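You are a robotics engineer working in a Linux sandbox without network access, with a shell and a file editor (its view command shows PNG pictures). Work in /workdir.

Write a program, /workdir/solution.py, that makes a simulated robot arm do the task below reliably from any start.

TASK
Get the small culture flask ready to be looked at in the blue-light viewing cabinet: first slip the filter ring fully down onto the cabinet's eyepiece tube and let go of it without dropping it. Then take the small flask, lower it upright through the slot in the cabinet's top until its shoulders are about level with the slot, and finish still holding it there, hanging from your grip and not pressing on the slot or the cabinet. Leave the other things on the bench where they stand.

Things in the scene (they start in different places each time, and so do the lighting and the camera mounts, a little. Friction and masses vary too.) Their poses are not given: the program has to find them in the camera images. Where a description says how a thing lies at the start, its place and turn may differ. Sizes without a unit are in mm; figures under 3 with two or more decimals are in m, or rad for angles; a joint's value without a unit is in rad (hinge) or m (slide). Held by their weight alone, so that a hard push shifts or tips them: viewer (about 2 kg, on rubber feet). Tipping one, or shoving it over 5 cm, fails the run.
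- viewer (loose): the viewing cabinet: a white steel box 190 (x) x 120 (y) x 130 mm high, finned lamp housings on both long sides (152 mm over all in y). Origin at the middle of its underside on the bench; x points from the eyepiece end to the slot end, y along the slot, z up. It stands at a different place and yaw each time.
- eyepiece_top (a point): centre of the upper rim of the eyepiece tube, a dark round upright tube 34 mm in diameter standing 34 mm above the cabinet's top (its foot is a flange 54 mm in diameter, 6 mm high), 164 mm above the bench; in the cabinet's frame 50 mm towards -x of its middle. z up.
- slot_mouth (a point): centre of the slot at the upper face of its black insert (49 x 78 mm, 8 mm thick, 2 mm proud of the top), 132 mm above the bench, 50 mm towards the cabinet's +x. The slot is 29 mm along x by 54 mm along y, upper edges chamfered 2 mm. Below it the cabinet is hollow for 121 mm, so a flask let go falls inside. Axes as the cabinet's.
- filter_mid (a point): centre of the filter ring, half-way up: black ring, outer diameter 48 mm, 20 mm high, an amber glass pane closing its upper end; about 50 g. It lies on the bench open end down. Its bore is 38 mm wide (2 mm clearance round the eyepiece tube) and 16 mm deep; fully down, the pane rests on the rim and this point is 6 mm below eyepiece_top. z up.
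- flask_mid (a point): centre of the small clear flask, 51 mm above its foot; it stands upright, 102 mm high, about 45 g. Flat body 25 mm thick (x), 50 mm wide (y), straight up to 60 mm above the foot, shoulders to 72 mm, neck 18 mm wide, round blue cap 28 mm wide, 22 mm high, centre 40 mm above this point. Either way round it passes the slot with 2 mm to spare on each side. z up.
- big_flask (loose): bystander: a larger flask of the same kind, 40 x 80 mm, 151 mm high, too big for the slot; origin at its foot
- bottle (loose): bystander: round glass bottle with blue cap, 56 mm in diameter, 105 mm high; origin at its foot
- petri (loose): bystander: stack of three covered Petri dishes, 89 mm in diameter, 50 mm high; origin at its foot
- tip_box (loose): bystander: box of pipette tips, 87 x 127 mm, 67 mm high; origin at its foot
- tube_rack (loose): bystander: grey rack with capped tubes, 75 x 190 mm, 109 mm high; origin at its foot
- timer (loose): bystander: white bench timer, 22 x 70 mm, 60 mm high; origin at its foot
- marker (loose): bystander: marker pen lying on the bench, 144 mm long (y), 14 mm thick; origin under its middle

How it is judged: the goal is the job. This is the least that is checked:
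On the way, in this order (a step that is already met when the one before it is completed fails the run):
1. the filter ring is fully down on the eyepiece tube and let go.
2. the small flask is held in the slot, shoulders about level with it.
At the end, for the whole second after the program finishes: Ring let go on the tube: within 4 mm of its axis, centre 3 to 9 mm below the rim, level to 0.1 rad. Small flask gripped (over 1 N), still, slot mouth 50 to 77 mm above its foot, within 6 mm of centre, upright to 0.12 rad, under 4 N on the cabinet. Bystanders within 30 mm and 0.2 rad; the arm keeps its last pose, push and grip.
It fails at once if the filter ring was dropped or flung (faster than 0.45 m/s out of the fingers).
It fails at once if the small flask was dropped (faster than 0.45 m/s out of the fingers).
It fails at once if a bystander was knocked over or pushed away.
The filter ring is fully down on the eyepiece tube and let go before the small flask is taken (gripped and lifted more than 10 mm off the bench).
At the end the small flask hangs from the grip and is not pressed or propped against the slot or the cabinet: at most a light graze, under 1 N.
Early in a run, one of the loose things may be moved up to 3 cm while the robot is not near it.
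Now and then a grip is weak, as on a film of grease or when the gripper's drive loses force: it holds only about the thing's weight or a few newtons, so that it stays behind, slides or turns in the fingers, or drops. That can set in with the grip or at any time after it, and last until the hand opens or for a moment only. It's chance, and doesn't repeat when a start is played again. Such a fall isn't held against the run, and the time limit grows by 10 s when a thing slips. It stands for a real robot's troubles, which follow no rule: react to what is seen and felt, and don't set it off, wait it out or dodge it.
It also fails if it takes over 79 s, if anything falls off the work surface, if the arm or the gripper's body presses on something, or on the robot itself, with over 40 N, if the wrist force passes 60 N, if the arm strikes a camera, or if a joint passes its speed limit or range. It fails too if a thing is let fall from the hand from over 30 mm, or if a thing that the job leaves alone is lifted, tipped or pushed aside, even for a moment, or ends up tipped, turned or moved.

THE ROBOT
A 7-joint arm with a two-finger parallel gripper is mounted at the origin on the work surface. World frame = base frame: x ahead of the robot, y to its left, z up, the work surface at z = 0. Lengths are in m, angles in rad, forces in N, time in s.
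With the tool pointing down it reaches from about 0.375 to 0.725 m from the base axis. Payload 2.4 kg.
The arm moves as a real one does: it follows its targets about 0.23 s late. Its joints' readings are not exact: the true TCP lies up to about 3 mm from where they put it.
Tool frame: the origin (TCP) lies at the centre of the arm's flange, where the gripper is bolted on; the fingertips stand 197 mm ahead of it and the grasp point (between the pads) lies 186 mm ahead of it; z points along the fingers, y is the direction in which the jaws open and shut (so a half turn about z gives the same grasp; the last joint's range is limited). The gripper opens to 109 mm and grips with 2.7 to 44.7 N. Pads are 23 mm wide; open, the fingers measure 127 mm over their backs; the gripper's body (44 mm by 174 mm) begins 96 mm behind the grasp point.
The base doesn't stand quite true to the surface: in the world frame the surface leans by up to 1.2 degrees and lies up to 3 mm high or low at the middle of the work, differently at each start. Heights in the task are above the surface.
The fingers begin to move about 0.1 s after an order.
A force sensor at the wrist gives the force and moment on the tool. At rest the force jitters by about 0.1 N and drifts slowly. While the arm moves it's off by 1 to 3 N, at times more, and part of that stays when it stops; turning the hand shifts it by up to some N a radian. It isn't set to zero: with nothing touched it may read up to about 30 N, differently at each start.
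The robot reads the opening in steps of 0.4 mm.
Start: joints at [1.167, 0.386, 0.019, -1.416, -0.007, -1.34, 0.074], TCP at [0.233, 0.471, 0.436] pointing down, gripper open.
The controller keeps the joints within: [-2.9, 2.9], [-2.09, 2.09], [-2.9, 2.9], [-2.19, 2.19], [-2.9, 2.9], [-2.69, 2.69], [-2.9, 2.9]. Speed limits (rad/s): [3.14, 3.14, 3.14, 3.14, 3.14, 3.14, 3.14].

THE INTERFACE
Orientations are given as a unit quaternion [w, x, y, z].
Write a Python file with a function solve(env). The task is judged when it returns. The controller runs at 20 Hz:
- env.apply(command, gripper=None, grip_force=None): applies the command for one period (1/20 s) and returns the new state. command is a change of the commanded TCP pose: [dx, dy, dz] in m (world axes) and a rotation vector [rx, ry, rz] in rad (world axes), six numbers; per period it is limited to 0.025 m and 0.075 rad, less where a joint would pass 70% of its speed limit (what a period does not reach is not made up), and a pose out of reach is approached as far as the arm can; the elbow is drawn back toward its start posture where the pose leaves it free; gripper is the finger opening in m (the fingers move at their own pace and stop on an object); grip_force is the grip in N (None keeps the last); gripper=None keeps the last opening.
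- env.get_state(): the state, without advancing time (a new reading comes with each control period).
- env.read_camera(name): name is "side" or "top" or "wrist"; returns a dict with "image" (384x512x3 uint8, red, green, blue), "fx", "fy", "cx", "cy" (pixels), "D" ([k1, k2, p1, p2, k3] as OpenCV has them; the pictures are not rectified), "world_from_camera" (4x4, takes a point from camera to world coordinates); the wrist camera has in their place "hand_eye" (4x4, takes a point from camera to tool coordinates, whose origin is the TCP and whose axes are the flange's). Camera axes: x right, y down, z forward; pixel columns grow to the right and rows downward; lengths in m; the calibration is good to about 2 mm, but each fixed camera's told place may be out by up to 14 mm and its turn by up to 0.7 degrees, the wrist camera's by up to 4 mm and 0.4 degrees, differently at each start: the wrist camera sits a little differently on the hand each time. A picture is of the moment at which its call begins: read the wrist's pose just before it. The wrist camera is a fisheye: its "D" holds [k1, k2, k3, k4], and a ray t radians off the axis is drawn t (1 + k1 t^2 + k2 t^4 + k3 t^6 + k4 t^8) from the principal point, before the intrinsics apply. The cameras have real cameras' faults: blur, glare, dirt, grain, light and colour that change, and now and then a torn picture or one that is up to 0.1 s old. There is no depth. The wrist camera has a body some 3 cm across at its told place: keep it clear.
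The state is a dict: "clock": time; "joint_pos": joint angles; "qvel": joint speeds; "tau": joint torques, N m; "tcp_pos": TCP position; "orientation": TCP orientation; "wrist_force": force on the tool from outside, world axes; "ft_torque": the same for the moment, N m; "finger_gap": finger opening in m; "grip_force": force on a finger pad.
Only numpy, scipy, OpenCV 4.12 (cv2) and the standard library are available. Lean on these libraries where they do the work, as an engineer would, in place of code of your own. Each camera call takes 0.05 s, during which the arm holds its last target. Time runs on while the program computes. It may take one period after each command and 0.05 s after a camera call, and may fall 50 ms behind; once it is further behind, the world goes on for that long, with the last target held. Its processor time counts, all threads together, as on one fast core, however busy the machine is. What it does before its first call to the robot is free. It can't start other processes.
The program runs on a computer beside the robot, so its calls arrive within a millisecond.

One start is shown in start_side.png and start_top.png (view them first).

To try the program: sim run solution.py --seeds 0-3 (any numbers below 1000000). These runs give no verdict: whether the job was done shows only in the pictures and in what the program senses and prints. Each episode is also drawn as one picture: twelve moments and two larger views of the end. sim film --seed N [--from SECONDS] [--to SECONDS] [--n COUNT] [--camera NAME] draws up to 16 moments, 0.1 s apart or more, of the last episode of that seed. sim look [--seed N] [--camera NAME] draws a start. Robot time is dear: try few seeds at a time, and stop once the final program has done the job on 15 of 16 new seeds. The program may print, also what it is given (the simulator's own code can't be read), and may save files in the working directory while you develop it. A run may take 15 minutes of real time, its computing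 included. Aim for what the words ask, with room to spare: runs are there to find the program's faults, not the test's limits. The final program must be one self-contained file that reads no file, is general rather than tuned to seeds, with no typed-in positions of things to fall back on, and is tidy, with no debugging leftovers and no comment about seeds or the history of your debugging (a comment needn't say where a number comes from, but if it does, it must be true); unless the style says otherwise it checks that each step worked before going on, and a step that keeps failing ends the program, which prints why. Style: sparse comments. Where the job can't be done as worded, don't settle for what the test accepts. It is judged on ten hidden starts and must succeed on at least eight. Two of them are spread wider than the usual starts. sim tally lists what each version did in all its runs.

```bash
cd /workdir; ls -la; sim --help; nproc; python3 -V
```

View /workdir/start_side.png

View /workdir/start_top.png

```text
total 468
drwxr-xr-x  3 agent agent   4096 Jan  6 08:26 .
drwxr-xr-x 23 root  root    4096 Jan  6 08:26 ..
drwxr-xr-x  2 agent agent   4096 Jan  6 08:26 pics
-rw-r--r--  1 agent agent 263680 Jan  1  1970 start_side.png
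-rw-r--r--  1 agent agent 198133 Jan  1  1970 start_top.png
usage: sim [-h] {run,look,film,tally} ...

positional arguments:
  {run,look,film,tally}

options:
  -h, --help            show this help message and exit
4
Python 3.13.15
```

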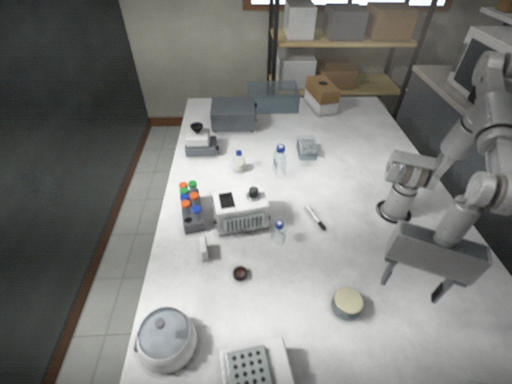

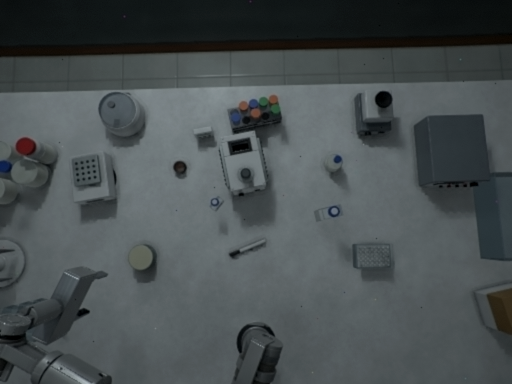

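```bash
cd /workdir; for c in run look film tally; do sim $c --help; done; ls pics; sim tally; python3 -c "import cv2,scipy,numpy;print(cv2.__version__,scipy.__version__,numpy.__version__)"; pip list 2>/dev/null
```

```text
usage: sim run [-h] [--seeds SEEDS] [--film] program

positional arguments:
  program

options:
  -h, --help     show this help message and exit
  --seeds SEEDS
  --film
usage: sim look [-h] [--seed SEED] [--camera CAMERA]

options:
  -h, --help       show this help message and exit
  --seed SEED
  --camera CAMERA
usage: sim film [-h] [--seed SEED] [--from START] [--to STOP] [--n N]
                [--camera CAMERA]

options:
  -h, --help       show this help message and exit
  --seed SEED
  --from START
  --to STOP
  --n N
  --camera CAMERA
usage: sim tally [-h] [program]

positional arguments:
  program

options:
  -h, --help  show this help message and exit
no runs yet
4.12.0 1.16.1 2.3.5
```

```bash
cd /workdir; mkdir -p d; cat > probe.py <<'E'
import numpy as np, pickle, time, os, glob
def solve(env):
    s=env.get_state(); print(s)
    out={'s':s}
    for n in ['side','top','wrist']:
        out[n]=[env.read_camera(n) for _ in range(3)]
        print(n,{k:v for k,v in out[n][0].items() if k!='image'})
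    k=len(glob.glob('/workdir/d/p*.pkl'))
    pickle.dump(out,open(f'/workdir/d/p{k}.pkl','wb'))
E
time sim run probe.py --seeds 0; ls d pics; for s in 1 2 3; do sim look --seed $s; done
```

```text
seed 0: ran (1.75 s)
  peaks (forces smoothed over 0.04 s; joint_speed as a share of its limit): {'wrist_N': 0.15, 'joint_speed': 0.0}
  printed:
    {'clock': 0.0, 'joint_pos': array([ 1.16928071,  0.38826604,  0.02185581, -1.41925736, -0.00477603,
           -1.33777139,  0.07592367]), 'qvel': array([-0.00174842, -0.00078168, -0.0006034 ,  0.0001869 ,  0.00152109,
            0.00621311,  0.00034748]), 'tau': array([-8.87751121e-02, -1.95819852e+01, -1.11409679e+00,  8.40926115e+00,
           -3.68188008e-01, -5.10461891e-02,  1.34665822e-02]), 'tcp_pos': array([0.23022347, 0.47214178, 0.43332105]), 'orientation': array([-3.94658974e-04,  8.48653618e-01,  5.28942794e-01, -2.53003505e-03]), 'wrist_force': array([  3.59313575,   6.8552881 , -11.47937179]), 'ft_torque': array([ 0.16129882, -0.20717889, -0.07433182]), 'grip_force': 0.0, 'finger_gap': 0.109028}
    side {'fx': 305.52, 'fy': 305.52, 'cx': 260.46, 'cy': 193.34, 'D': array([0., 0., 0., 0., 0.]), 'world_from_camera': array([[-0.99800587,  0.02436093, -0.05823087,  0.61154804],
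           [ 0.05881538,  0.69378197, -0.71777945,  0.81010758],
           [ 0.02291375, -0.71977297, -0.69383127,  0.90416585],
           [ 0.        ,  0.        ,  0.        ,  1.        ]])}
    top {'fx': 341.26933333333335, 'fy': 341.26933333333335, 'cx': 255.5, 'cy': 191.5, 'D': array([-0.05,  0.06,  0.  ,  0.  ,  0.  ]), 'world_from_camera': array([[-0.01301758, -0.99136296,  0.13049912,  0.40052304],
           [-0.99986731,  0.01418388,  0.00801168, -0.02136662],
           [-0.00979346, -0.13037751, -0.99141605,  1.25472592],
           [ 0.        ,  0.        ,  0.        ,  1.        ]])}
    wrist {'fx': 122.0, 'fy': 121.75999999999999, 'cx': 256.3, 'cy': 189.62, 'D': array([ 0.1013, -0.0175,  0.    ,  0.    ]), 'hand_eye': array([[ 6.77088543e-04, -9.67156518e-01, -2.54180668e-01,
             7.59528807e-02],
           [ 9.99998949e-01,  9.80665281e-04, -1.06762244e-03,
             1.62397526e-02],
           [ 1.28182416e-03, -2.54179678e-01,  9.67156165e-01,
             2.06367982e-02],
           [ 0.00000000e+00,  0.00000000e+00,  0.00000000e+00,
             1.00000000e+00]])}
1 run
d:
p0.pkl

pics:
picture: /workdir/pics/look_1.png
picture: /workdir/pics/look_2.png
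picture: /workdir/pics/look_3.png

real	0m6.034s
user	0m0.029s
sys	0m0.007s
```

```bash
cd /workdir; python3 -c "
import pickle,cv2,numpy as np
p=pickle.load(open('d/p0.pkl','rb'))
for n in ['side','top','wrist']:
  cv2.imwrite(f'd/{n}.png',cv2.resize(p[n][0]['image'][...,::-1],None,fx=2.5,fy=2.5,interpolation=cv2.INTER_CUBIC))
"; for s in 4 5 6 7 8 9; do sim look --seed $s --camera top; done; python3 -c "
import cv2,glob
for f in glob.glob('pics/*'): print(f,cv2.imread(f).shape)"
```

View /workdir/d/wrist.png

View /workdir/d/top.png

View /workdir/pics/look_1.png

```text
picture: /workdir/pics/look_4.png
picture: /workdir/pics/look_5.png
picture: /workdir/pics/look_6.png
picture: /workdir/pics/look_7.png
picture: /workdir/pics/look_8.png
picture: /workdir/pics/look_9.png
pics/look_5.png (384, 512, 3)
pics/look_8.png (384, 512, 3)
pics/look_9.png (384, 512, 3)
pics/look_4.png (384, 512, 3)
pics/look_3.png (384, 512, 3)
pics/look_6.png (384, 512, 3)
pics/look_7.png (384, 512, 3)
pics/look_1.png (384, 512, 3)
pics/look_2.png (384, 512, 3)
```

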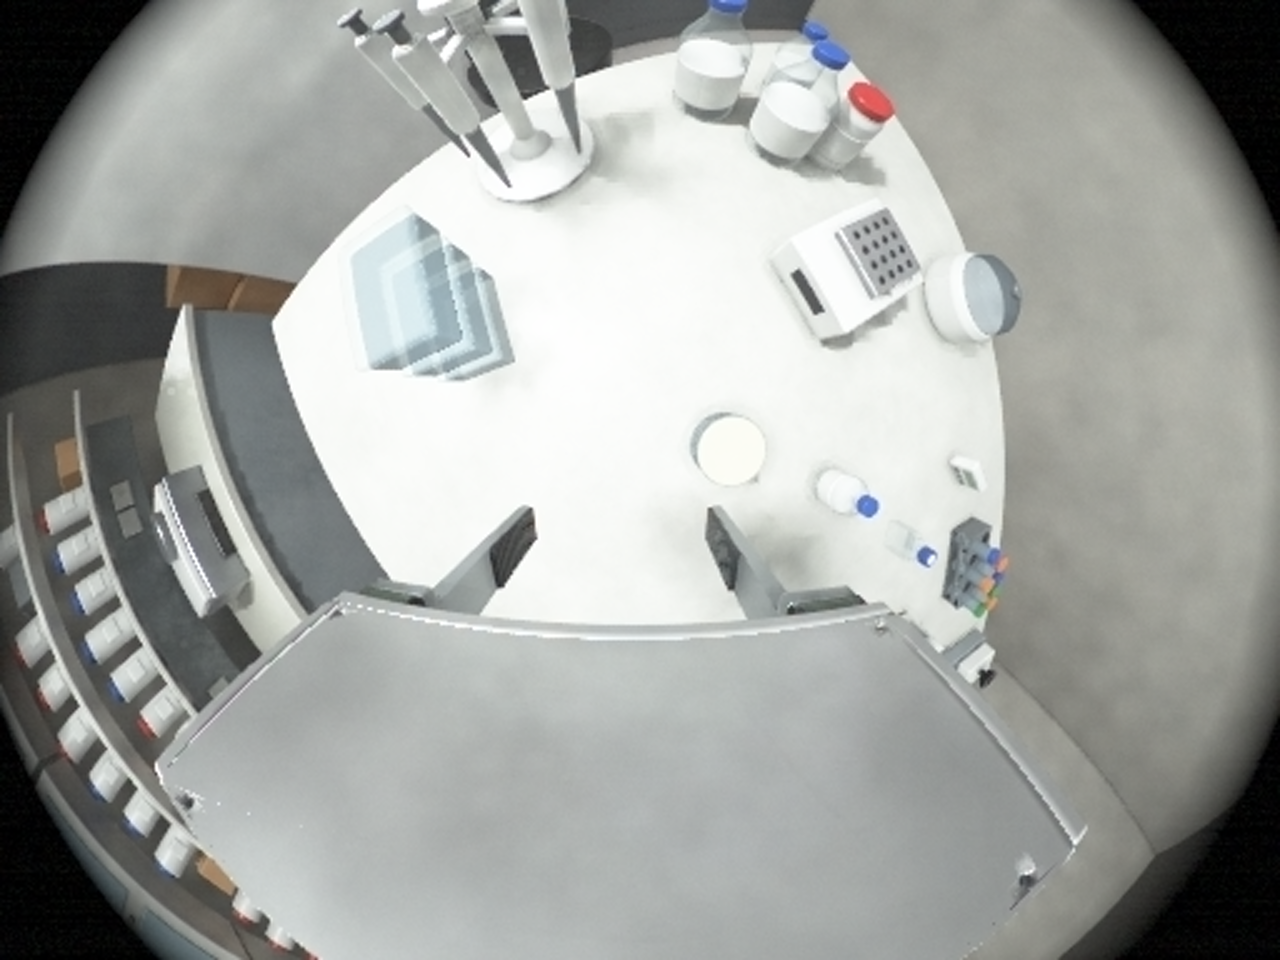

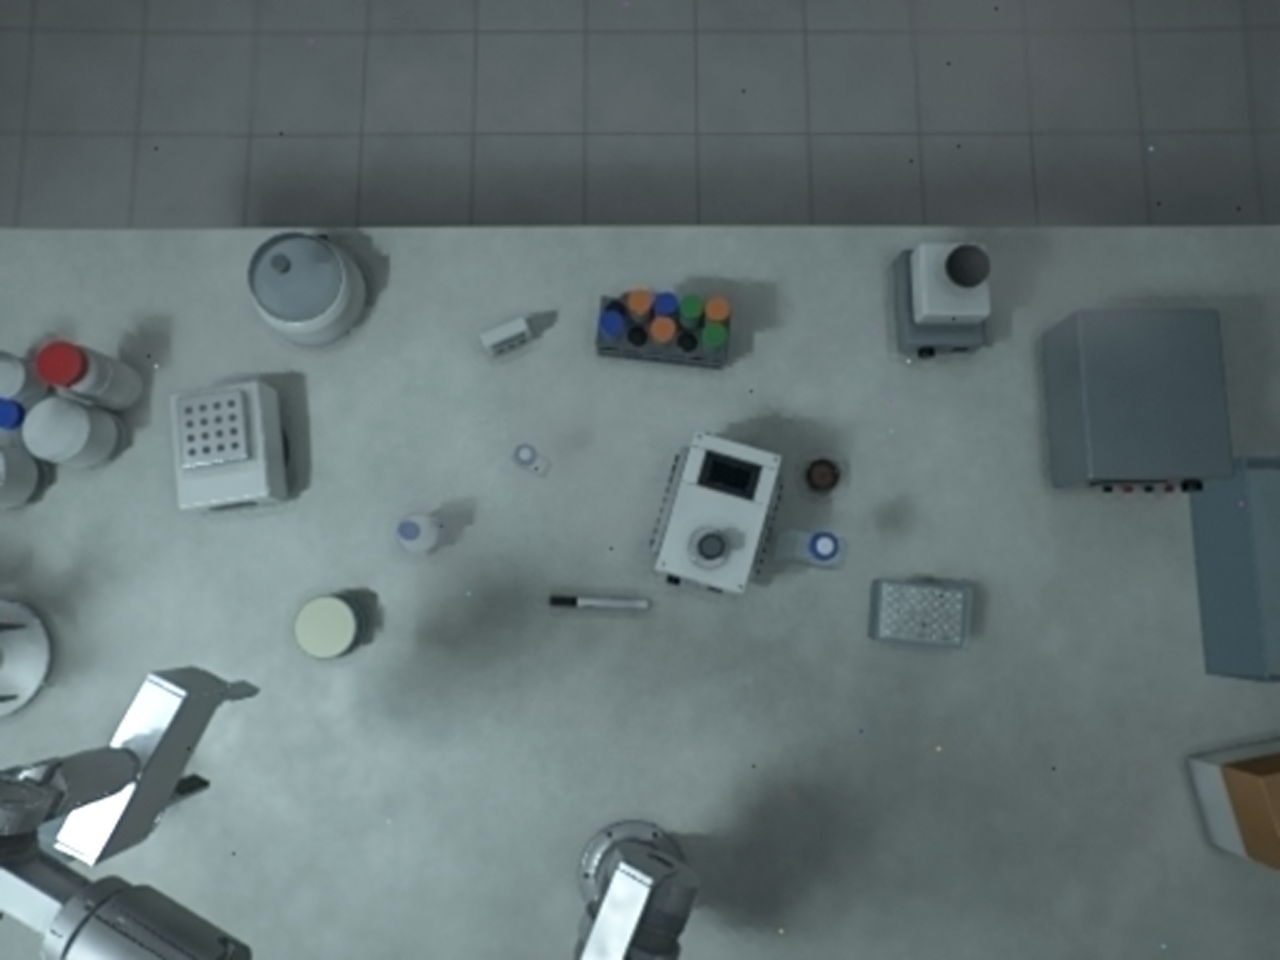

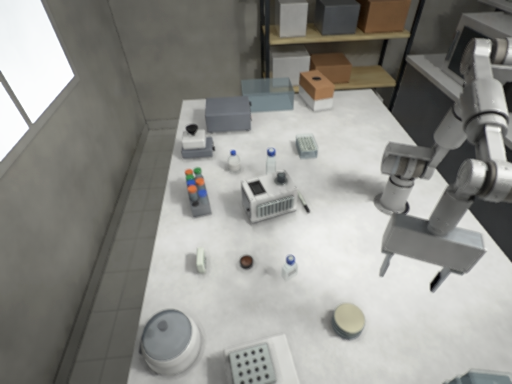

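```bash
cd /workdir; for s in 10 11 12 13 14 15; do sim look --seed $s --camera top >/dev/null; done; python3 -c "
import cv2,numpy as np
im=[cv2.resize(cv2.imread(f'pics/look_{i}.png')[60:300,100:420],None,fx=2,fy=2,interpolation=cv2.INTER_CUBIC) for i in range(4,16)]
cv2.imwrite('d/m.png',np.vstack([np.hstack(im[i:i+3]) for i in (0,3)]))
cv2.imwrite('d/m2.png',np.vstack([np.hstack(im[i:i+3]) for i in (6,9)]))"
```

View /workdir/d/m.png

View /workdir/d/m2.png

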